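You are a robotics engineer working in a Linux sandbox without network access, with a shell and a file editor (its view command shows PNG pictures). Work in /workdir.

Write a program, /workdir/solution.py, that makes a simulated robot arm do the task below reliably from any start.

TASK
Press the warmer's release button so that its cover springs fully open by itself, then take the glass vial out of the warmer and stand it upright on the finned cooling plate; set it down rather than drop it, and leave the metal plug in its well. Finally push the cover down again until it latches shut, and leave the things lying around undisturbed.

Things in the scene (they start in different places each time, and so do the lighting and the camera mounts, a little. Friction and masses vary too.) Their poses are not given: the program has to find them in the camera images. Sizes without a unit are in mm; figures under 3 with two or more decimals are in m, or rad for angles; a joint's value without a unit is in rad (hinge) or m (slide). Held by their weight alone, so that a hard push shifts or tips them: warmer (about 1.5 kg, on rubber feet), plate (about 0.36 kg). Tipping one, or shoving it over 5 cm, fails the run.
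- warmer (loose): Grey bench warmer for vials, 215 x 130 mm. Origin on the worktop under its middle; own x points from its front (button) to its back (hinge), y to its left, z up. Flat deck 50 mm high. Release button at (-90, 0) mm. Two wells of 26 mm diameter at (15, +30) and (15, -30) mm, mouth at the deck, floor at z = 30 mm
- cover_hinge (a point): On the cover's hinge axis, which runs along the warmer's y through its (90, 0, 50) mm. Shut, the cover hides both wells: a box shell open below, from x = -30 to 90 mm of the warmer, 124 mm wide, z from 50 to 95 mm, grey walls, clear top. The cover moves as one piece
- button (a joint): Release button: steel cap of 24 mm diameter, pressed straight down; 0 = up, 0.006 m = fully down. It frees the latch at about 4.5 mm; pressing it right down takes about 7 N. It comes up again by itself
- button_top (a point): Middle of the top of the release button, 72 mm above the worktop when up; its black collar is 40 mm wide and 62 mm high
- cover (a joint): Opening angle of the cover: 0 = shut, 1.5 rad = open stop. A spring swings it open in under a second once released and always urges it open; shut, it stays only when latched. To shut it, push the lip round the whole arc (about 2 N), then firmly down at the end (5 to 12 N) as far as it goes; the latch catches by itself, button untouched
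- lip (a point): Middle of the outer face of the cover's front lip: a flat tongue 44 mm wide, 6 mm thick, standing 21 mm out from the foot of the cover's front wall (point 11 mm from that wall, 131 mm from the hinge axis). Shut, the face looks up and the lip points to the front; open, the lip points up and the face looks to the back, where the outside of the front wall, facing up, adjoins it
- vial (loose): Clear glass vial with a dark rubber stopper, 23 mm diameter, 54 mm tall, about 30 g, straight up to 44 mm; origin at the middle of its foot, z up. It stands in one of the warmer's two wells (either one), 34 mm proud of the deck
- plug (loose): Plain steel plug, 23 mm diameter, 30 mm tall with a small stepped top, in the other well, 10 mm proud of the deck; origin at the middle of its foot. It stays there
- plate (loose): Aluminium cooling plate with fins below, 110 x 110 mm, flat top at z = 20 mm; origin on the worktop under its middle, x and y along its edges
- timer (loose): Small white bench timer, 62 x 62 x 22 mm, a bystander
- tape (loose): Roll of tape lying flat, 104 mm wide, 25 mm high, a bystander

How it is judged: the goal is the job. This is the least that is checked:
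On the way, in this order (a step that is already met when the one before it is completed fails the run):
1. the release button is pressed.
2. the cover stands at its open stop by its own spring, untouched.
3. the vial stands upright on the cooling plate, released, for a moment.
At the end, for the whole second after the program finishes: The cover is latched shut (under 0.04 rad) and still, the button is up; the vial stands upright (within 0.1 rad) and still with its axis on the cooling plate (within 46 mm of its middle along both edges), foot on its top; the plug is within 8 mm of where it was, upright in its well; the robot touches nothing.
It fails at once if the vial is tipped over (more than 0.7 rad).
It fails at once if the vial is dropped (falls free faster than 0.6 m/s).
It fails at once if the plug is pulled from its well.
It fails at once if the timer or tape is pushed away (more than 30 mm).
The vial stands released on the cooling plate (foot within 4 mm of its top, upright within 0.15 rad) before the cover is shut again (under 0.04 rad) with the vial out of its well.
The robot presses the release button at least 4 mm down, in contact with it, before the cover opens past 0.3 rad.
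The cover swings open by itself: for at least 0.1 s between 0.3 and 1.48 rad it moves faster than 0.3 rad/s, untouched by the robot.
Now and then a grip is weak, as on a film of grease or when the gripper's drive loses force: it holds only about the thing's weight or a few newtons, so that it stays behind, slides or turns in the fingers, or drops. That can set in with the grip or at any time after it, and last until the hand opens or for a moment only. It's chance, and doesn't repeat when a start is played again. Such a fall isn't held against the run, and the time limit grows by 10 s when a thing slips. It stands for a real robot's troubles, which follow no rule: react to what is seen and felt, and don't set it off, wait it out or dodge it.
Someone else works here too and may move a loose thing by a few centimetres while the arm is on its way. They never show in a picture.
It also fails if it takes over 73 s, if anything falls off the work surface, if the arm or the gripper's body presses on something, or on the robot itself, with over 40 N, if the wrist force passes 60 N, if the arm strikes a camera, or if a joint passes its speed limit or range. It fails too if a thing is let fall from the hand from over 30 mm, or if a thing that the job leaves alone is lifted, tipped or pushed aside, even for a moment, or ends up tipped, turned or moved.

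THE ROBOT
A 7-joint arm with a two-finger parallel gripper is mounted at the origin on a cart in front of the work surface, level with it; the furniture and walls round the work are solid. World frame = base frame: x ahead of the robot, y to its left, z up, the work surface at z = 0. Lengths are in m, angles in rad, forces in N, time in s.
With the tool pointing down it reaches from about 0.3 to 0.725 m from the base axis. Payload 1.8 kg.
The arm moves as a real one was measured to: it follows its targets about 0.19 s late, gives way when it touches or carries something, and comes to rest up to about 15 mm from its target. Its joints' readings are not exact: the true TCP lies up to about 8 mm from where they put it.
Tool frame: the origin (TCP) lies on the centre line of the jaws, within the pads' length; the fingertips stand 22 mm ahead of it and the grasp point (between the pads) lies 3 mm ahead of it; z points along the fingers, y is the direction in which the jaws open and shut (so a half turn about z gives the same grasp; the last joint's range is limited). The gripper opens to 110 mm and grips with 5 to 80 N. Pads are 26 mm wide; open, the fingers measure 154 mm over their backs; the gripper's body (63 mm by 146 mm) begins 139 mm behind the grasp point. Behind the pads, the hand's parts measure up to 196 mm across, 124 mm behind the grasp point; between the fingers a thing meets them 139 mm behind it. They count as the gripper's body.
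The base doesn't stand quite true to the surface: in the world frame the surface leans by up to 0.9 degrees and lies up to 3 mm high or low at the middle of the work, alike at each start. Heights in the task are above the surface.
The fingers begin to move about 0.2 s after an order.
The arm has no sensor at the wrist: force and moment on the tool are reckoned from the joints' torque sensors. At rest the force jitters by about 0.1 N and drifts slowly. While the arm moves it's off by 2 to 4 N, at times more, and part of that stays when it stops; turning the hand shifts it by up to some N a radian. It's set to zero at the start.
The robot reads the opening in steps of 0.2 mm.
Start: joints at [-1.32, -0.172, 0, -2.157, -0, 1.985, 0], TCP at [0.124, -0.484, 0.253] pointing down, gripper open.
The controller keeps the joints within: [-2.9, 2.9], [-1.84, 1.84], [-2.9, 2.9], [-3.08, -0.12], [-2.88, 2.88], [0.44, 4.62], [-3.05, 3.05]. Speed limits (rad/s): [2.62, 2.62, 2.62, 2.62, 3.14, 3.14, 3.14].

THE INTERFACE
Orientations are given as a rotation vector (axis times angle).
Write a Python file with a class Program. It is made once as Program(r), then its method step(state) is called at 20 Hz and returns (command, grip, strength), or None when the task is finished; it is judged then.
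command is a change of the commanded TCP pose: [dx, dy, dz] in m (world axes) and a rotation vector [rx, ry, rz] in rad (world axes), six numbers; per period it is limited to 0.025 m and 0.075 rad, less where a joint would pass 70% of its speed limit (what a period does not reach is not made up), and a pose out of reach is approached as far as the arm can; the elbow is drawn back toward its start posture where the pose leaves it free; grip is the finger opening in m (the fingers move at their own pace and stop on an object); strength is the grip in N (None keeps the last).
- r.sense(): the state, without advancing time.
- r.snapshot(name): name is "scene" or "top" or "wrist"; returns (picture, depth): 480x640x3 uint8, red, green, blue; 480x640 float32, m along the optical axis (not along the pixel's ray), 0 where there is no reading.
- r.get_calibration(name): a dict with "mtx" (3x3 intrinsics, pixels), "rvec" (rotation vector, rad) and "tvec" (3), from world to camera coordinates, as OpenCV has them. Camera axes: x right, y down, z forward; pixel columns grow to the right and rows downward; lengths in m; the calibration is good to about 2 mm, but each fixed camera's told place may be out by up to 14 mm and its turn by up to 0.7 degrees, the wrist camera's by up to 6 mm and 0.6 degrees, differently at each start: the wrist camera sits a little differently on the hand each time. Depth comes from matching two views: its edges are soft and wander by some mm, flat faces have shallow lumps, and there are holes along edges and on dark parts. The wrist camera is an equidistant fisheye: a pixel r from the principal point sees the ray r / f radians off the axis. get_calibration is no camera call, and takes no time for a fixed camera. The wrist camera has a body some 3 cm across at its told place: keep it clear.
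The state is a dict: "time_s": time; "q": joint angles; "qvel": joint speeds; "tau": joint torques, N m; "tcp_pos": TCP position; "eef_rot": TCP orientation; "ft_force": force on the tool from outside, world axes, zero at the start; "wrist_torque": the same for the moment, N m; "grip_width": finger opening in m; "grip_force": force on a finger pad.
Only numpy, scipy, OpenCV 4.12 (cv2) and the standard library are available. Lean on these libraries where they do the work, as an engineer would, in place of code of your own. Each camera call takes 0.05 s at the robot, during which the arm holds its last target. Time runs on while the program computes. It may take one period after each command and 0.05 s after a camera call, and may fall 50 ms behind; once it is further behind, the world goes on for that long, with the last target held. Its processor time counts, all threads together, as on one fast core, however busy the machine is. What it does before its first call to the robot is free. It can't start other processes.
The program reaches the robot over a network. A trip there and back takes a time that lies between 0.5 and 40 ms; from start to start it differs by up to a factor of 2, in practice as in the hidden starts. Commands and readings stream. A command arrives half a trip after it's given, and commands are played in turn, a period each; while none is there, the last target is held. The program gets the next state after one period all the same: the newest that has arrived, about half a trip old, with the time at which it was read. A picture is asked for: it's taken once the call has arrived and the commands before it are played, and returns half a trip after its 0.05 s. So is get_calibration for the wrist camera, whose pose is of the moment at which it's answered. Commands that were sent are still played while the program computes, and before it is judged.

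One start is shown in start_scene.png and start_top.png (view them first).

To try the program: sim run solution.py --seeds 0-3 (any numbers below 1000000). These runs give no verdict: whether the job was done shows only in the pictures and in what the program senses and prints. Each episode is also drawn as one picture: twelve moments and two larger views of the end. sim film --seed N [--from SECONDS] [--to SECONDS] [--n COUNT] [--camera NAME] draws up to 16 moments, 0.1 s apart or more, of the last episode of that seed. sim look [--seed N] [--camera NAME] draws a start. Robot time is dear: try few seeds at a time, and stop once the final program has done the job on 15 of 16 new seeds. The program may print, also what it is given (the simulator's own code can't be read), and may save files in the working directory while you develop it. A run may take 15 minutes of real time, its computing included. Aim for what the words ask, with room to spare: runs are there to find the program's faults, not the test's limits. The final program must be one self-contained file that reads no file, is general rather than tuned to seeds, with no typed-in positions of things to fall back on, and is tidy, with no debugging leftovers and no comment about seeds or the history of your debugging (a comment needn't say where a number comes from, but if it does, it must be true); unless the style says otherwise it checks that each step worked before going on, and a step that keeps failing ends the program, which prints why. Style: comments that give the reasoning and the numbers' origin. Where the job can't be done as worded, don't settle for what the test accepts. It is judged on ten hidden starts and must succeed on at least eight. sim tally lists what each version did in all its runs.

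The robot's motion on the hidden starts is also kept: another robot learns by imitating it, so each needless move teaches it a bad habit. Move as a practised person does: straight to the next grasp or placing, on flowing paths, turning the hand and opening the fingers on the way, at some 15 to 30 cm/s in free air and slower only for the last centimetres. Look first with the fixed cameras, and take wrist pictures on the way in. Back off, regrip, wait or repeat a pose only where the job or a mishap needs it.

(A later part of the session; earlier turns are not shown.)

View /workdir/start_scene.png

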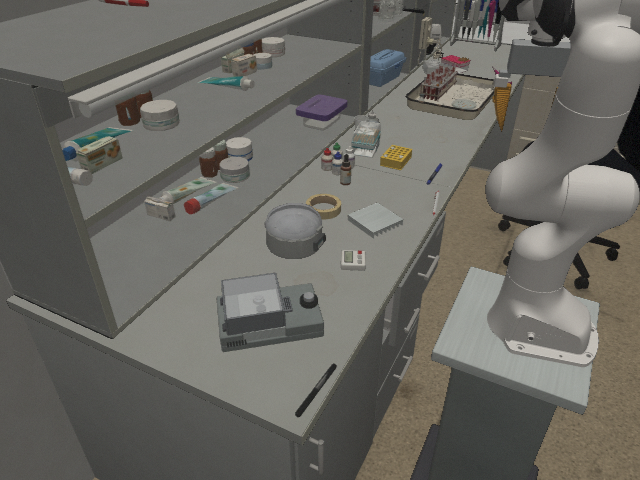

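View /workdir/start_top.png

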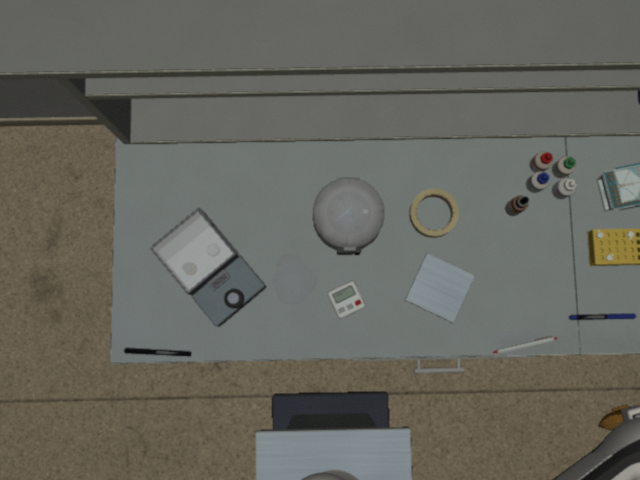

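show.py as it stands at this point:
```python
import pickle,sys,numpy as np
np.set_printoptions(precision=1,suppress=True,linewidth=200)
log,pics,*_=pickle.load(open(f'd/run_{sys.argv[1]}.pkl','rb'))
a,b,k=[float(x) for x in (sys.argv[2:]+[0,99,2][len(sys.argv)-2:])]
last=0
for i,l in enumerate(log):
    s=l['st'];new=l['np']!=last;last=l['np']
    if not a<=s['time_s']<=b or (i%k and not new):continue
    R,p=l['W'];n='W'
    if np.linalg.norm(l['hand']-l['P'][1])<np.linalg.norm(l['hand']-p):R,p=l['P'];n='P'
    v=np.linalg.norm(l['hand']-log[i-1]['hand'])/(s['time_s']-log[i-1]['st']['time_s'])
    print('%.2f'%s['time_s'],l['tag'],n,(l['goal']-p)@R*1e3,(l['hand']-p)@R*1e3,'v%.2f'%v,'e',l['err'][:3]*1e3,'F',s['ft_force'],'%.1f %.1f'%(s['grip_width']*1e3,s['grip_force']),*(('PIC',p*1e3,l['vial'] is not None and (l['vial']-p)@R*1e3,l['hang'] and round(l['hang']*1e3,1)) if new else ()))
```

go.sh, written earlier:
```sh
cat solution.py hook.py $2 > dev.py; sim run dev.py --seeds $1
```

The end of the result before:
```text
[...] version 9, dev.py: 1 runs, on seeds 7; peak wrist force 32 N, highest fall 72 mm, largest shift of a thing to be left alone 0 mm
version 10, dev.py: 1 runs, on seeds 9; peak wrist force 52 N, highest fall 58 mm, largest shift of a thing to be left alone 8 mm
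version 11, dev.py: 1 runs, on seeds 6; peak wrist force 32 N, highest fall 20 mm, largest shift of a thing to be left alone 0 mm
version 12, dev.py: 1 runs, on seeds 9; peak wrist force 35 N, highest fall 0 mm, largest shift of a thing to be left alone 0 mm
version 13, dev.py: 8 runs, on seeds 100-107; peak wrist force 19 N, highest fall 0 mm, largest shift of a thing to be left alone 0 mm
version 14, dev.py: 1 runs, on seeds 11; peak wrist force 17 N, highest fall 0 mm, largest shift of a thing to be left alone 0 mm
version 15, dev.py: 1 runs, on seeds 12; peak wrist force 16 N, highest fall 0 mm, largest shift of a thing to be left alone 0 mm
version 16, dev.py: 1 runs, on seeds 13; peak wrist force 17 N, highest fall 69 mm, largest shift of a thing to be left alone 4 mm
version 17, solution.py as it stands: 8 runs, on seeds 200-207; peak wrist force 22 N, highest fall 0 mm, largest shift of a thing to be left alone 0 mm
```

```bash
cd /workdir && sed -n 310,690p solution.py
```

```bash
cd /workdir && bash go.sh 205
```

```text
        floors = cv2.dilate(np.where(tops > -1, lowest, -1), disc)
        raised = cv2.morphologyEx((tops - floors > 0.014).astype(np.uint8), cv2.MORPH_CLOSE,
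                                  np.ones((3, 3)))
        _, labels, stats, _ = cv2.connectedComponentsWithStats(raised)
        labels = np.where(points[:, 2] - floors[cells] > 0.014, labels[cells], 0)
        dark = 0.75 * np.median(self.brightness)
        found = []
        for label in np.flatnonzero((stats[:, 4] > 20) & (stats[:, 4] < 250)):
            mine = labels == label
            if mine.sum() < 30:
                continue
            top = np.percentile(points[mine, 2], 90)
            tall = top - floors[cells][mine].min()
            mine &= points[:, 2] > top - 0.009
            ridge, shade = points[mine, :2], brightness[mine]
            middle = ridge.mean(0)
            directions = np.linalg.svd(ridge - middle, full_matrices=False)[2]
            spread = (ridge - middle) @ directions.T
            low, high = np.percentile(spread, (1, 99), axis=0)
            length, width = high - low
            # A piece of something larger, cut off by the view, can pass for a vial. So it must be
            # seen from above, and with lower ground in sight around it.
            around = self.relief(self.on_table(self.table(*middle, 0), 0), top, 12, 12, cell)
            if norm(middle - self.pose.p[:2]) > 0.7 * self.pose.p[2] or np.mean(around < -0.012) < 0.4:
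                continue
            if length < 0.03 and abs(tall - VIAL_HEIGHT) < 0.008 and np.median(shade) < dark:
                found.append(self.find_standing_vial(self.table(*middle, 0), top - VIAL_HEIGHT, 0.02))
            elif 0.044 < length < 0.062 and 0.014 < width < 0.027:
                ends = (np.median(shade[spread[:, 0] < low[0] + 0.006]),
                        np.median(shade[spread[:, 0] > high[0] - 0.006]))
                if min(ends) < min(dark, 0.8 * max(ends)):
                    axis = self.table.R[:, :2] @ directions[0] * np.sign(ends[0] - ends[1])
                    centre = self.table(*(middle + (low + high) / 2 @ directions), top - VIAL_WIDTH / 2)
                    found.append(Vial(centre - axis * VIAL_HEIGHT / 2, axis))
        return min(filter(None, found), key=lambda vial: norm(vial.foot - near), default=None)

    def held_vial(self):
        """The upright vial between the pads, in the fingertip frame, by its stopper. Else None."""
        local = self.hand.local(self.points)
        local = local[(abs(local[:, 0]) < 0.03) & (abs(local[:, 1]) < 0.005)
                      & (local[:, 2] > -0.06) & (local[:, 2] < 0.006)]
        if len(local) < 30:
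            return None
        middle = np.median(local[local[:, 2] < np.percentile(local[:, 2], 10) + 0.008], axis=0)
        top = local[norm(local - middle, axis=1) < 0.006]
        # The pads only let it turn about the jaws' axis. Small slopes are the depth's lumps.
        slope = np.polyfit(top[:, 0], top[:, 2], 1)[0] if len(top) > 20 else 0.0
        axis = unit(np.array([slope if abs(slope) > 0.15 else 0.0, 0, -1]))
        return Vial(middle - axis * VIAL_HEIGHT, axis)


# ---------------------------------------------------------------------------------- moving

class Path:
    """A smooth curve guided by a polygon, with the speed that its bends and its end allow."""

    SAMPLES = 150

    def __init__(self, points, speed, end_speed, gentle):
        degree = min(2, len(points) - 1)
        knots = np.r_[[0] * degree, np.linspace(0, 1, len(points) - degree + 1), [1] * degree]
        self.u = np.linspace(0, 1, self.SAMPLES)
        self.at = BSpline(knots, np.array(points), degree)
        chords = np.diff(self.at(self.u), axis=0)
        lengths = norm(chords, axis=1) + 1e-9
        self.s = np.r_[0, np.cumsum(lengths)]
        bend = norm(np.diff(chords / lengths[:, None], axis=0), axis=1) / lengths[1:]
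        squared = np.r_[speed ** 2, np.minimum(speed ** 2, ACCEL / (bend + 1e-9)), end_speed ** 2]
        if gentle:                   # ease in, so that the arm has settled when it arrives
            squared = np.minimum(squared, (max(end_speed, 0.025) + 2.5 * (self.s[-1] - self.s)) ** 2)
        # No point may be passed faster than allows braking for every later one.
        ramp = 2 * BRAKE * self.s
        self.speed = np.sqrt(np.maximum(np.minimum.accumulate((squared + ramp)[::-1])[::-1] - ramp, 0))


class Arm:
    """Makes the fingertips follow `goal`. Its motions are generators that yield once a period.

    The arm ends up some mm off its commands. That error is what remains between its readings
    and a plain lag model fed with the commands, and it is taken off the next ones. In contact
    the correction is held, as it would otherwise build up force.
    """

    def __init__(self, state):
        self.state, self.hand = state, tip_frame(state)
        self.goal = Frame(self.hand.R, self.hand.p)
        self.speed, self.velocity, self.lead = 0.0, np.zeros(3), np.zeros(3)
        self.sinking = 0.0
        self.opening = state["grip_width"]
        self.model = Frame(self.hand.R, state["tcp_pos"])
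        self.sent = deque([(-np.inf, self.model)], maxlen=20)
        self.error = np.zeros(6)
        self.held_until = 0.0
        self.forces = deque([state["ft_force"]], maxlen=8)

    @property
    def time(self):
        return self.state["time_s"]

    def update(self, state):
        before, height = self.time, self.hand.p[2]
        self.state, self.hand = state, tip_frame(state)
        self.sinking = (height - self.hand.p[2]) / max(self.time - before, PERIOD)
        self.forces.append(state["ft_force"])
        # The model lags toward the command that was sent ARM_DELAY earlier.
        pieces, was = 3, self.model.p
        span = (self.time - before) / pieces
        share = 1 - np.exp(-span / ARM_LAG)
        for t in before + span * (np.arange(pieces) + 0.5) - ARM_DELAY:
            target = next((pose for when, pose in reversed(self.sent) if when <= t), self.sent[0][1])
            self.model = Frame(turned(self.model.R, share * turn_between(self.model.R, target.R)),
                               self.model.p + share * (target.p - self.model.p))
        if self.time >= self.held_until:
            if norm(state["ft_force"]) > CRASH_FORCE:
                raise Failure("the hand has run into something")
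            behind = self.extra_lag((self.model.p - was) / max(self.time - before, PERIOD))
            error = np.r_[state["tcp_pos"] + behind - self.model.p,
                          turn_between(self.model.R, self.hand.R)]
            # Smoothed over some 0.2 s, about the arm's own lag; bounded, lest it wind up.
            self.error += 0.22 * (error - self.error)
            self.error = np.r_[limited(self.error[:3], 0.02), limited(self.error[3:], 0.06)]

    def extra_lag(self, velocity):
        outward = about_z(np.arctan2(self.hand.p[1], self.hand.p[0]))
        return outward @ EXTRA_LAG @ outward.T @ velocity

    def command(self):
        last = self.sent[-1][1]
        self.lead += 0.6 * (self.extra_lag(self.velocity) - self.lead)
        self.velocity = np.zeros(3)  # unless the next period's motion sets it again
        # Staying within the controller's step limits keeps `sent` true to what it does.
        move = limited(self.goal(0, 0, -TIP) + self.lead - self.error[:3] - last.p, 0.0245)
        turn = limited(turn_between(last.R, turned(self.goal.R, -self.error[3:])), 0.07)
        self.sent.append((self.time, Frame(turned(last.R, turn), last.p + move)))
        return np.r_[move, turn], self.opening, GRIP_FORCE

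    def hold_correction(self, seconds=0.35):
        self.held_until = self.time + seconds

    def within(self, x, y, z):
        """Whether the fingertips are this near their goal along the hand's axes."""
        return (abs(self.goal.local(self.hand.p)) < (x, y, z)).all()

    def lift_force(self, samples=2):
        return np.mean([force[2] for force in self.forces][-samples:])

    def glide(self, route, attitude, speed=CRUISE, end_speed=0.0, gentle=True,
              events=(), abort=None):
        """Follow a curve, turning to `attitude()` on the way. False if `abort()` cut it short.

        `route()` gives the guiding points from the latest estimates. Each event (distance left,
        action) is called on the way, mostly to take a picture; the curve is then laid anew and
        the step between old and new is blended out.
        """
        start, events = self.goal.p, list(events)
        path = Path([start, *route()], speed, end_speed, gentle)
        u, slack, due = 0.0, np.zeros(3), False
        while u < 1 or norm(slack) > 0.001:
            if abort and abort():
                return False
            done = np.interp(u, path.u, path.s)
            left = path.s[-1] - done
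            was_due = due
            if due:
                events.pop(0)[1]()
                path = Path([start, *route()], speed, end_speed, gentle)
                slack = self.goal.p - path.at(u)
                done = np.interp(u, path.u, path.s)
                left = path.s[-1] - done
            allowed = np.interp(done + self.speed * PERIOD / 2, path.s, path.speed)
            # A large correction slows the approach, so that it is made before arriving.
            allowed = min(allowed, 0.04 * left / (norm(slack) + 1e-6))
            self.speed = max(min(allowed, self.speed + ACCEL * PERIOD), 0.015)
            # A picture halts the commands for a period; the strides around it make up for that.
            due = bool(events) and left <= events[0][0]
            stride = self.speed * PERIOD * (1.5 if due or was_due else 1)
            u = np.interp(done + stride, path.s, path.u)
            slack -= limited(0.3 * slack, 0.12 * PERIOD)
            share = min(1.0, stride / max(0.85 * left, 1e-6))
            turn = limited(share * turn_between(self.goal.R, attitude()), 1.1 * PERIOD)
            self.goal = Frame(turned(self.goal.R, turn), path.at(u) + slack)
            self.velocity = unit(path.at(u, 1)) * self.speed
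            yield
        for _, action in events:
            action()
        self.speed = end_speed
        return True

    def press(self, direction, speed, travel, felt):
        """Push on until `felt()`, at most by `travel`. Returns whether it was felt."""
        for _ in range(int(travel / speed / PERIOD)):
            if felt():
                break
            self.hold_correction()
            self.velocity = direction * speed
            self.goal = Frame(self.goal.R, self.goal.p + self.velocity * PERIOD)
            yield
        self.speed = 0.0
        return felt()

    def unload(self):
        """Take back the part of the goal that lies inside the thing pressed on."""
        self.hold_correction(0.45)
        self.goal = Frame(self.goal.R, np.r_[self.goal.p[:2], max(self.goal.p[2], self.hand.p[2])])
        self.speed = 0.0

    def swing(self, point, attitude, rate=0.85):
        """Go straight to a pose, taking the time that the turn needs at `rate` rad/s."""
        start, turn = self.goal, turn_between(self.goal.R, attitude)
        steps = int(max(norm(turn) / rate, norm(point - start.p) / 0.15, 0.4) / PERIOD)
        for share in 0.5 - 0.5 * np.cos(np.pi * np.arange(1, steps + 1) / steps):
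            self.goal = Frame(turned(start.R, share * turn), start.p + share * (point - start.p))
            yield
        self.speed = 0.0

    def rise(self, height):
        self.unload()
        end, attitude = self.goal.p + height * UP, self.goal.R
        yield from self.glide(lambda: [end], lambda: attitude, gentle=False)
        yield from self.wait(ARM_DELAY + ARM_LAG)

    def wait(self, seconds, until=lambda: False):
        end = self.time + seconds
        while self.time < end - 1e-3 and not until():
            yield
        return until()


# ---------------------------------------------------------------------------------- the job

def fingertips_on_lip(angle):
    """Fingertips' (x, z) in the warmer's frame while they hold the cover at this angle.

    Their 26 mm wide edge lies across the notch between the lip and the front wall. Its nearer
    corner is kept off the wall, since a push there would shove the warmer: by 9 mm at first, by
    4 mm at the end, where the arm was measured to swing some 5 mm wide, toward the button's
    collar. At first the edge's front corner bears on the lip, later the lip's rim bears on the
    edge. The hand's lean fades as the cover comes down.
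    """
    slant = angle * (1 + LEAN / OPEN_ANGLE)
    corner = WALL_R + 0.004 + 0.005 * angle / OPEN_ANGLE
    out = corner + PAD * abs(np.cos(slant))
    over = LIP_THICK + min(PAD * np.sin(slant),
                           (LIP_R - corner) * abs(np.tan(slant)) - PAD * np.sin(slant))
    return (HINGE_X - out * np.cos(angle) + over * np.sin(angle),
            DECK_Z + out * np.sin(angle) + over * np.cos(angle))


def facing_out(point, up):
    """Fingers down and the camera away from the base: the middle of the last joint's range."""
    side = unit(np.cross(up, point * (1, 1, 0)))
    return np.c_[np.cross(side, up), side, up] @ DOWN


class Program:
    def __init__(self, r):
        self.r = r
        self.arm = Arm(r.sense())
        self.wrist = self.mount = None           # the wrist camera and its pose on the hand
        self.warmer = self.plate = self.clutter = None
        self.vial = self.held = None             # in the world, and in the fingertip frame
        self.seen = self.cover_open = False      # what the last look has confirmed
        self.job = self.run()

    def step(self, state):
        try:
            self.arm.update(state)
            next(self.job)
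        except StopIteration:
            print("Done: the vial stands on the plate and the cover is latched.")
            return None
        except Failure as reason:
            print(f"Stopped at {state['time_s']:.1f} s: {reason}.")
            return None
        return self.arm.command()

    def run(self):
        self.survey()
        yield
        yield from self.insist(self.open_cover, "the cover does not spring open")
        yield from self.insist(self.move_vial, "the vial can't be stood on the plate")
        yield from self.insist(self.shut_cover, "the cover does not latch")

    def insist(self, action, complaint):
        """Run a step until it has worked, which it tells by returning no trouble."""
        for _ in range(TRIES):
            trouble = yield from action()
            if trouble is None:
                return
            print(f"At {self.arm.time:.1f} s: {trouble}.")
        raise Failure(f"{complaint} ({TRIES} tries)")

    # ------------------------------------------------------------------ looking

    def survey(self):
        """Calibrate the wrist camera and find the warmer and the plate from above."""
        self.wrist = Camera(self.r.get_calibration("wrist"), fisheye=True)
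        self.mount = calibrate_mount(self.wrist, self.r.snapshot("wrist")[0], self.arm.state)
        top = Camera(self.r.get_calibration("top"), fisheye=False)
        for _ in range(TRIES):
            view = View(top, top.pose, self.r.snapshot("top"))
            self.warmer, self.plate = view.find(WARMER_SHUT), view.find(PLATE)
            if self.warmer and self.plate:
                break
        else:
            raise Failure(f"the {'plate' if self.warmer else 'warmer'} is not found")
        # The top camera's height is less sure than the worktop's, which lies near z = 0.
        self.warmer.p[2] = self.plate.p[2] = 0.0
        # Whatever else stands on the bench, for keeping clear of it.
        things = view.bench[(view.bench[:, 2] > 0.01) & (view.bench[:, 2] < 0.2)]
        self.clutter = things[(abs(self.warmer.local(things)[:, :2]) > (0.125, 0.085)).any(1)]

    def tallest_between(self, start, end, margin):
        way = np.linspace(start[:2], end[:2], 20)
        near = (norm(self.clutter[:, None, :2] - way, axis=2) < margin).any(1)
        return np.max(self.clutter[near, 2], initial=0.0)

    def look(self):
        """A wrist view. It is taken 0.058 s (measured) before the reading that follows it."""
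        before = self.r.sense()
        snapshot = self.r.snapshot("wrist")
        after = self.r.sense()
        share = np.clip(1 - 0.058 / max(after["time_s"] - before["time_s"], 1e-3), 0, 1)
        a, b = tip_frame(before), tip_frame(after)
        hand = Frame(turned(a.R, share * turn_between(a.R, b.R)), a.p + share * (b.p - a.p))
        return View(self.wrist, Frame(hand.R @ self.mount.R, hand(*self.mount.p)), snapshot,
                    hand, before["grip_width"])

    def see_warmer(self, faces):
        found = self.look().find(faces, self.warmer)
        self.warmer, self.seen = found or self.warmer, found is not None

    def see_vial(self, anywhere=False):
        """Look for the vial in the wells and, once it has been out of them, around as well."""
        view = self.look()
        warmer = view.find(WARMER_OPEN, self.warmer)
        self.warmer, self.cover_open = warmer or self.warmer, warmer is not None
        vial = view.find_standing_vial(self.warmer(WELL_X, 0, 0), WELL_FLOOR, WELL_Y + 0.035)
        if vial is None and anywhere:
            vial = view.find_fallen_vial(self.vial.foot)
        self.vial, self.seen = vial or self.vial, vial is not None
        return view

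    def see_plate(self, upright):
        """Update the plate's place and, for an upright vial, how it now sits in the fingers."""
        view = self.look()
        found = view.find(PLATE, self.plate)
        self.plate, self.seen = found or self.plate, self.seen or found is not None
        if upright:
            self.held = view.held_vial() or self.held

    def vial_in_well(self):
        x, y, z = self.warmer.local(self.vial.foot)
        return abs(x - WELL_X) < 0.04 and abs(y) < WELL_Y + 0.04 and abs(z - WELL_FLOOR) < 0.008

    def vial_on_plate(self):
        x, y, z = self.plate.local(self.vial.foot)
        return self.vial.axis[2] > 0.9 and max(abs(x), abs(y)) < 0.038 and abs(z - PLATE_Z) < 0.008

    def grip_is_firm(self):
        return self.arm.state["grip_force"] > 0.6 * GRIP_FORCE

    def holding(self):
        """Empty, the pads meet. On the vial they flex, and were seen to read from 11 to 22 mm."""
        return 0.005 < self.arm.state["grip_width"] < VIAL_WIDTH + 0.004

    # ------------------------------------------------------------------ opening the cover

    def open_cover(self):
        arm = self.arm

        def over_button(height):
            return self.warmer(BUTTON_X, 0, BUTTON_Z + height)

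        def attitude():
            return self.warmer.R @ DOWN

        # From afar the way bulges outward, as the arm can't pass nearer than 0.3 m to its base.
        start, bulge = arm.goal.p, []
        if norm(over_button(0) - start) > 0.3:
            middle = (start + over_button(0.1)) / 2
```

```text
seed 205: ran (19.43 s, 0.1 s of it while the program computed)
  peaks (forces smoothed over 0.04 s; joint_speed as a share of its limit): {'wrist_N': 16.02, 'joint_speed': 0.25}; upsets: ['plate was moved 21 mm at 2.1 s']
  printed:
    Done: the vial stands on the plate and the cover is latched.
    log 2885
seed 205 drawn, picture: /workdir/pics/film_63_205.png
1 run
```

View /workdir/pics/film_62_205.png

```bash
cd /workdir && python3 show.py 2885 14.5 20 1
```

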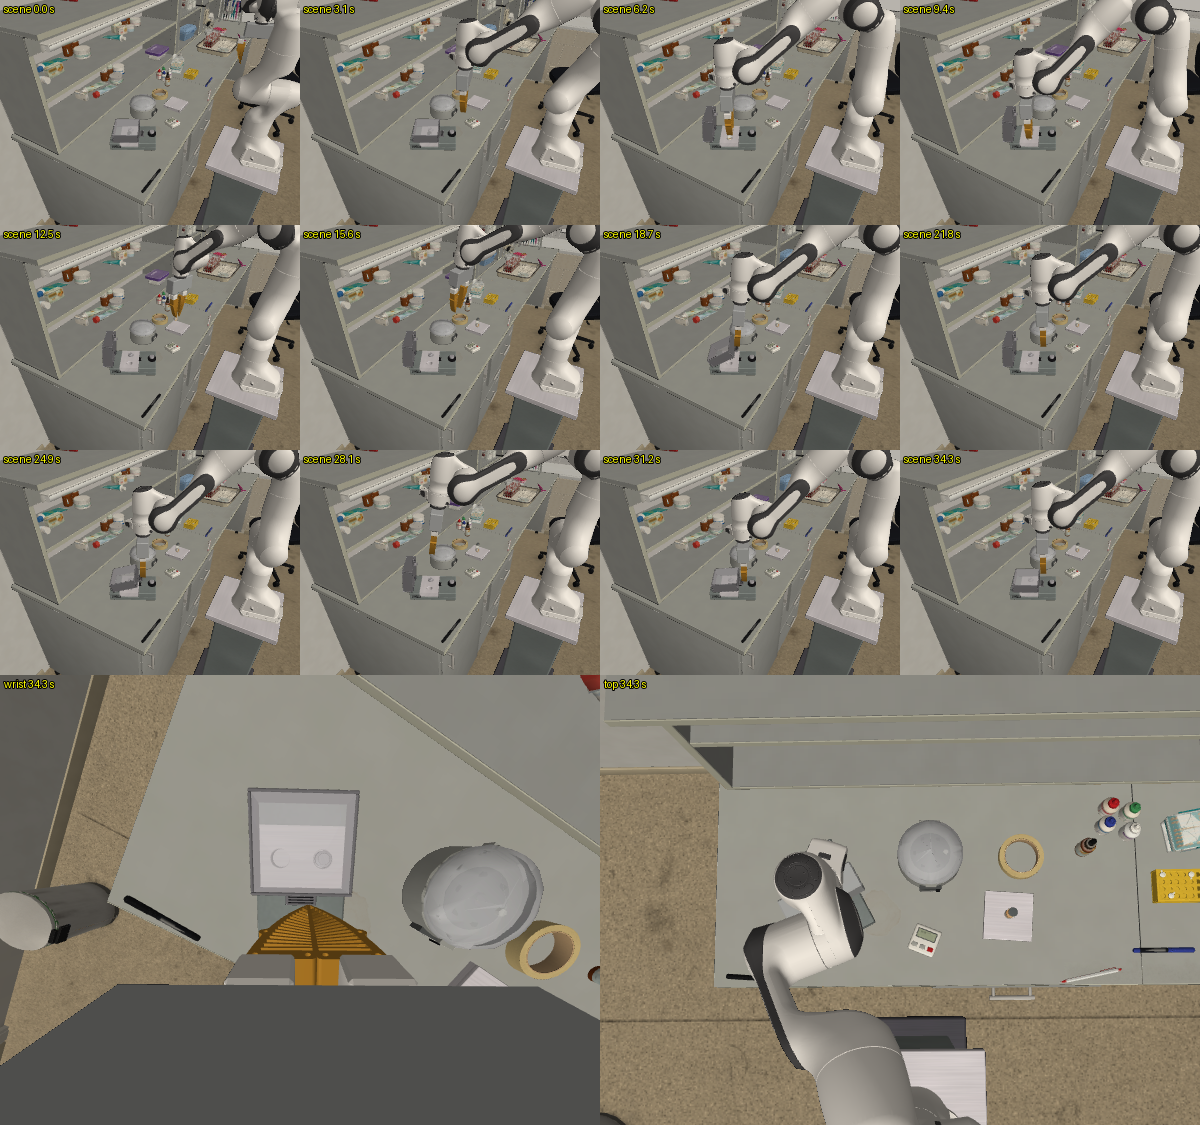

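```text
14.54 shut_cover/glide W [ 83.5  -0.  180.8] [111.4  -1.1 184.1] v0.04 e [-2.1  1.2 -2.3] F [-1.3 -0.4  1.3] 0.4 0.0
14.59 shut_cover/glide W [ 76.1   0.  179.6] [109.5  -0.4 182.6] v0.05 e [-2.7  1.1 -2.2] F [0.9 2.  1.8] 0.4 0.0
14.64 shut_cover/glide W [ 68.6  -0.  178.5] [106.3   0.  181.2] v0.07 e [-3.1  1.  -2.3] F [0.5 3.  2.1] 0.4 0.0
14.69 shut_cover/glide W [ 61.2  -0.  177.6] [102.2   0.2 180.1] v0.09 e [-3.1  1.2 -2.5] F [-0.6  0.6  2.4] 0.4 0.7
14.74 shut_cover/glide W [ 53.8  -0.  176.3] [ 97.9   0.1 179.8] v0.09 e [-2.2  1.7 -2.7] F [1.5 1.8 2.3] 0.4 0.7
14.79 shut_cover/glide W [ 46.5  -0.  174.7] [ 92.5   0.1 179.5] v0.11 e [-0.9  2.4 -2.8] F [-0.3  2.9  1.6] 0.4 0.7
14.84 shut_cover/glide W [ 39.3   0.  172.5] [ 85.9   0.1 178.8] v0.13 e [ 0.5  3.1 -2.8] F [0.2 2.  2.4] 0.4 0.7
14.89 shut_cover/glide W [ 32.3  -0.  170. ] [ 78.6   0.1 177.9] v0.15 e [ 1.5  3.7 -2.8] F [1.1 1.9 1.5] 0.4 0.8
14.94 shut_cover/glide W [ 25.4   0.  167. ] [ 70.8  -0.1 176.9] v0.16 e [ 2.2  4.1 -2.8] F [1.3 4.2 0.2] 0.4 0.9
14.99 shut_cover/glide W [ 18.7  -0.  163.7] [ 62.8  -0.3 175.7] v0.16 e [ 2.8  4.4 -2.8] F [0.9 3.6 1.6] 0.4 0.9
15.04 shut_cover/glide W [ 12.2  -0.  159.8] [ 54.8  -0.4 174.2] v0.16 e [ 3.3  4.6 -2.8] F [1.3 2.7 0.6] 0.4 0.9
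15.09 shut_cover/glide W [  6.1  -0.  155.5] [ 46.8  -0.6 172.4] v0.16 e [ 3.9  4.9 -2.8] F [0.6 2.  2.1] 0.4 0.9
15.14 shut_cover/glide W [  0.2  -0.  150.9] [ 38.9  -0.7 170.1] v0.16 e [ 4.5  5.1 -2.8] F [1.4 2.8 2.2] 0.4 0.8
15.19 shut_cover/glide W [ -5.5  -0.  145.9] [ 31.4  -0.8 167.2] v0.16 e [ 5.1  5.3 -2.8] F [0.8 1.3 1.7] 0.4 0.8
15.24 shut_cover/glide W [-10.8  -0.  140.7] [ 24.2  -0.7 163.8] v0.16 e [ 5.7  5.6 -2.8] F [1.6 2.6 2.3] 0.4 0.8
15.29 shut_cover/glide W [-15.9   0.  135.2] [ 17.3  -0.6 159.8] v0.16 e [ 6.2  5.8 -2.9] F [-0.2  3.   2.5] 0.4 0.8
15.34 shut_cover/glide W [-20.6  -0.  129.4] [ 10.7  -0.4 155.3] v0.16 e [ 6.7  6.  -3. ] F [1.7 1.8 2. ] 0.4 0.8
15.39 shut_cover/glide W [-25.1   0.  123.3] [  4.5  -0.2 150.3] v0.16 e [ 7.1  6.2 -3.2] F [0.2 2.5 2.1] 0.4 0.8
15.44 shut_cover/glide W [-29.1   0.  117. ] [ -1.5  -0.1 144.9] v0.16 e [ 7.4  6.4 -3.4] F [-0.5  2.1  2. ] 0.4 0.9
15.49 shut_cover/glide W [-32.8  -0.  110.5] [ -7.9   0.1 139.3] v0.17 e [ 7.6  6.6 -3.6] F [-0.6  2.4  2.4] 0.4 0.7
15.54 shut_cover/glide W [-36.    0.  103.7] [-14.2   0.1 133.7] v0.17 e [ 7.7  6.6 -3.9] F [-0.3  3.8  3.3] 0.4 0.7
15.59 shut_cover/glide W [-38.9   0.   96.8] [-20.4   0.1 128.3] v0.16 e [ 7.6  6.5 -4. ] F [0.7 2.5 2.7] 0.4 0.7
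15.64 shut_cover/glide W [-41.1  -0.   90.3] [-26.4   0.1 123. ] v0.16 e [ 7.3  6.4 -4. ] F [-0.5  3.   2.4] 0.4 0.7
15.69 shut_cover/glide W [-42.8   0.   84.5] [-32.1   0.1 117.8] v0.15 e [ 6.9  6.2 -3.8] F [-0.   1.8  4.1] 0.4 0.7
15.74 shut_cover/glide W [-44.    0.   79.3] [-37.3   0.2 112.5] v0.15 e [ 6.4  5.9 -3.4] F [-1.3  2.8  3.5] 0.4 0.7
15.79 shut_cover/glide W [-44.8  -0.   74.6] [-41.9   0.2 106.9] v0.14 e [ 5.8  5.6 -2.9] F [0.1 2.5 3. ] 0.4 0.7
15.84 shut_cover/glide W [-45.5   0.   70.5] [-45.7   0.2 101.3] v0.14 e [ 5.1  5.2 -2.4] F [-0.2  2.4  2.8] 0.4 0.7
15.89 shut_cover/glide W [-46.1   0.   66.9] [-48.2   0.3  95.8] v0.12 e [ 4.5  4.9 -1.7] F [0.3 1.8 2.7] 0.4 0.7
15.94 shut_cover/glide W [-46.6   0.   63.7] [-49.7   0.3  90.4] v0.11 e [ 4.   4.7 -1. ] F [-1.1  1.4  2.5] 0.4 0.9
15.99 shut_cover/glide W [-46.7   0.   63.1] [-50.8   0.5  85.1] v0.11 e [ 3.5  4.4 -0.4] F [-0.9  2.8  2.2] 0.4 0.9
16.04 shut_cover/press W [-46.7   0.   60.1] [-52.    0.6  79.8] v0.11 e [2.9 4.2 0. ] F [-2.2  1.4  3.3] 0.4 0.9
16.09 shut_cover/press W [-46.7   0.   57.1] [-52.8   0.6  74.9] v0.10 e [2.9 4.2 0. ] F [-2.   1.7  3.8] 0.4 0.9
16.14 shut_cover/press W [-46.7   0.   55.8] [-53.3   0.7  70.5] v0.09 e [2.9 4.2 0. ] F [-2.8  1.4  9.3] 0.4 3.8
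16.19 shut_cover/press W [-46.7   0.   54.6] [-53.3   0.7  67.9] v0.05 e [2.9 4.2 0. ] F [-5.8  0.1 11.6] 0.4 5.7
16.24 shut_cover/press W [-46.7   0.   53.3] [-53.4   0.7  67. ] v0.02 e [2.9 4.2 0. ] F [-5.9  1.2 12.9] 0.4 6.1
16.29 shut_cover/press W [-46.7   0.   52.1] [-53.4   0.7  67. ] v0.00 e [2.9 4.2 0. ] F [-5.9  0.8 12.7] 0.4 5.4
16.34 shut_cover/press W [-46.7   0.   50.8] [-53.4   0.7  67. ] v0.00 e [2.9 4.2 0. ] F [-6.   0.7 12.7] 0.4 5.3
16.39 shut_cover/press W [-46.7   0.   49.6] [-53.4   0.7  67. ] v0.00 e [2.9 4.2 0. ] F [-6.1  0.9 13. ] 0.4 5.3
16.44 shut_cover/press W [-46.7   0.   48.3] [-53.4   0.7  67. ] v0.00 e [2.9 4.2 0. ] F [-6.4  0.9 12.7] 0.4 5.3
16.49 shut_cover/press W [-46.7   0.   47.1] [-53.3   0.7  67. ] v0.00 e [2.9 4.2 0. ] F [-6.5  1.2 12.9] 0.4 5.4
16.54 shut_cover/press W [-46.7   0.   45.8] [-53.3   0.7  66.9] v0.00 e [2.9 4.2 0. ] F [-7.1  0.3 13. ] 0.4 5.7
16.59 shut_cover/press W [-46.7   0.   44.6] [-53.3   0.6  66.7] v0.00 e [2.9 4.2 0. ] F [-7.6  0.4 14.3] 0.4 6.2
16.64 shut_cover/press W [-46.7   0.   43.3] [-53.3   0.6  66.6] v0.00 e [2.9 4.2 0. ] F [-7.7  0.1 15.3] 0.4 6.7
16.69 shut_cover/press W [-46.7   0.   42.1] [-53.3   0.7  66.4] v0.00 e [2.9 4.2 0. ] F [-6.6  0.1 13.7] 0.4 5.0
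16.74 shut_cover/press W [-46.7   0.   40.8] [-53.5   0.7  65.6] v0.02 e [2.9 4.2 0. ] F [-6.3  0.8 14.7] 0.4 6.1
16.79 shut_cover/press W [-46.7   0.   39.6] [-53.5   0.7  64.6] v0.02 e [2.9 4.2 0. ] F [-6.9 -0.7 14.5] 0.4 5.9
16.84 shut_cover/press W [-46.7   0.   38.3] [-53.6   0.7  63.7] v0.02 e [2.9 4.2 0. ] F [-7.5 -0.2 17.7] 0.4 7.2
16.89 shut_cover/wait W [-47.  -0.  46.] [-52.9   0.5  62. ] v0.04 e [2.9 4.2 0. ] F [-0.8  1.5  3. ] 0.4 0.0
16.94 shut_cover/wait W [-47.  -0.  46.] [-51.8   0.2  58.2] v0.08 e [2.9 4.2 0. ] F [-1.7  0.7  1.9] 0.4 0.0
16.99 shut_cover/wait W [-47.  -0.  46.] [-51.5   0.1  53.6] v0.09 e [2.9 4.2 0. ] F [-3.   1.6 11.1] 0.4 6.8
17.04 shut_cover/wait W [-47.  -0.  46.] [-51.5   0.1  52. ] v0.03 e [2.9 4.2 0. ] F [-4.6  1.3 17.2] 0.4 9.8
17.09 shut_cover/rise/glide W [-46.9  -0.2  55.2] [-51.    0.   53.2] v0.03 e [2.9 4.2 0. ] F [-7.4  1.2 14.9] 0.4 6.9
17.14 shut_cover/rise/glide W [-46.8  -0.3  59.2] [-50.9   0.   54.5] v0.02 e [2.9 4.2 0. ] F [-6.8 -0.4 10.5] 0.4 4.3
17.19 shut_cover/rise/glide W [-46.8  -0.4  65.2] [-50.8   0.   54.8] v0.01 e [2.9 4.2 0. ] F [-5.9  0.5  8.3] 0.4 3.9
17.24 shut_cover/rise/glide W [-46.7  -0.6  73.2] [-50.8  -0.   54.9] v0.00 e [2.9 4.2 0. ] F [-5.3  1.6  7.5] 0.4 3.7
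17.29 shut_cover/rise/glide W [-46.6  -0.8  82.6] [-51.   -0.   55.7] v0.02 e [2.9 4.2 0. ] F [-3.1  1.7  4.2] 0.4 2.1
17.34 shut_cover/rise/glide W [-46.5  -1.   90.7] [-51.1  -0.   57.1] v0.03 e [2.9 4.2 0. ] F [-1.2  0.9  0.7] 0.4 0.8
17.39 shut_cover/rise/glide W [-46.4  -1.2  97.5] [-51.1  -0.2  59.5] v0.05 e [2.9 4.2 0. ] F [-1.4  2.8 -1.8] 0.4 0.0
17.44 shut_cover/rise/glide W [-46.3  -1.3 103. ] [-51.3  -0.5  63.5] v0.08 e [2.9 4.2 0. ] F [-0.9  3.  -1.8] 0.4 0.0
17.49 shut_cover/rise/glide W [-46.3  -1.4 107.3] [-51.4  -1.   69.3] v0.12 e [2.9 4.2 0. ] F [ 0.2  1.9 -1.4] 0.4 0.0
17.54 shut_cover/rise/glide W [-46.2  -1.5 110.3] [-50.9  -1.7  76.5] v0.14 e [ 1.9  3.4 -0.9] F [-0.9  1.4  1.2] 0.4 0.0
17.59 shut_cover/rise/glide W [-46.2  -1.5 112.1] [-50.1  -2.5  84.4] v0.16 e [ 1.6  3.  -1.9] F [-1.3  2.6  0.7] 0.4 0.0
17.64 shut_cover/rise/glide W [-46.2  -1.5 112.9] [-49.   -3.1  92.1] v0.16 e [ 1.7  2.7 -2.7] F [-0.2  0.5 -0.4] 0.4 0.0
17.69 shut_cover/rise/glide W [-46.2  -1.6 113.1] [-47.9  -3.7  99.1] v0.14 e [ 2.2  2.5 -3.1] F [0.5 2.1 2.5] 0.4 0.0
17.74 shut_cover/rise/wait W [-46.2  -1.6 113.1] [-46.8  -4.1 104.9] v0.12 e [ 2.9  2.4 -3.2] F [-1.   2.   1.3] 0.4 0.0
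17.79 shut_cover/rise/wait W [-46.2  -1.6 113.1] [-45.9  -4.5 109.2] v0.09 e [ 3.5  2.3 -3.1] F [-0.4  1.4 -0.3] 0.4 0.0
17.84 shut_cover/rise/wait W [-46.2  -1.6 113.1] [-45.4  -4.6 112. ] v0.06 e [ 4.   2.2 -3. ] F [-0.4  1.9  2.9] 0.4 0.0
17.89 shut_cover/rise/wait W [-46.2  -1.6 113.1] [-45.3  -4.7 113.3] v0.03 e [ 4.2  1.9 -2.9] F [-0.6  1.5  2.4] 0.4 0.0
17.94 shut_cover/rise/wait W [-46.2  -1.6 113.1] [-45.6  -4.6 113.4] v0.01 e [ 4.3  1.6 -3. ] F [-1.2  0.9  1.5] 0.4 0.0
17.99  W [-46.1  -4.5 112.7] [-46.2  -7.4 112.8] v0.01 e [ 4.2  1.2 -3.1] F [-1.3  1.9  1.1] 0.4 0.0 PIC [511.5 194.5   5.4] [-248.8 -339.1   17.4] 30.0
```

```bash
cd /workdir && cat latch.py
```

```text

_Q=Program
class Program(_Q):
    def run(s):
        s.survey();yield
        arm=s.arm;press0=arm.press
        for k,(cap,slow) in enumerate([(8,.006),(8,.006),(5,.015),(5,.015),(12,.01)]):
            arm.press=press0
            yield from s.open_cover()
            def press(d,v,tr,felt):
                rest=arm.lift_force(4)-1.5
                yield from press0(d,.04,tr,lambda:felt() or arm.lift_force()-rest>cap)
                o=[];n=0
                def f():
                    nonlocal n;n+=1
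                    if n==4 and k<2:s.r.snapshot('scene')
                    l=s.warmer.local(arm.hand.p);o.append('%.1f/%.0f'%(l[2]*1e3,2*arm.state['grip_force']));return felt()
                yield from press0(d,slow,.03,f)
                print(cap,slow,round(s.warmer.local(arm.hand.p)[0]*1e3,1),*o[::2])
            arm.press=press
            print((yield from s.shut_cover()))
```

```bash
cd /workdir && cat > rep.py <<'E'

_Q=Program
class Program(_Q):
    def run(s):
        s.survey();yield
        for k in range(5):
            yield from s.open_cover()
            for j in range(2):
                t=yield from s.shut_cover()
                print(k,'%.1f'%s.arm.time,t)
                if t is None:break
            if s.arm.time>55:break
E
bash go.sh 205 rep.py | tee out.txt; P=$(grep -o 'log [0-9]*' out.txt | cut -d' ' -f2); python3 show.py $P 0 99 1 | grep -E 'shut_cover/(press|wait)' | awk '{print}' | cut -c1-150 | head -170
```

```text
seed 205: ran (45.88 s, 0.23 s of it while the program computed)
  peaks (forces smoothed over 0.04 s; joint_speed as a share of its limit): {'wrist_N': 42.32, 'joint_speed': 0.23}; upsets: ['plate was moved 21 mm at 2.1 s']
  printed:
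    0 11.8 None
    1 20.0 None
    2 28.1 None
    3 36.2 None
    4 44.4 None
    Done: the vial stands on the plate and the cover is latched.
    log 2961
seed 205 drawn, picture: /workdir/pics/film_64_205.png
1 run
```

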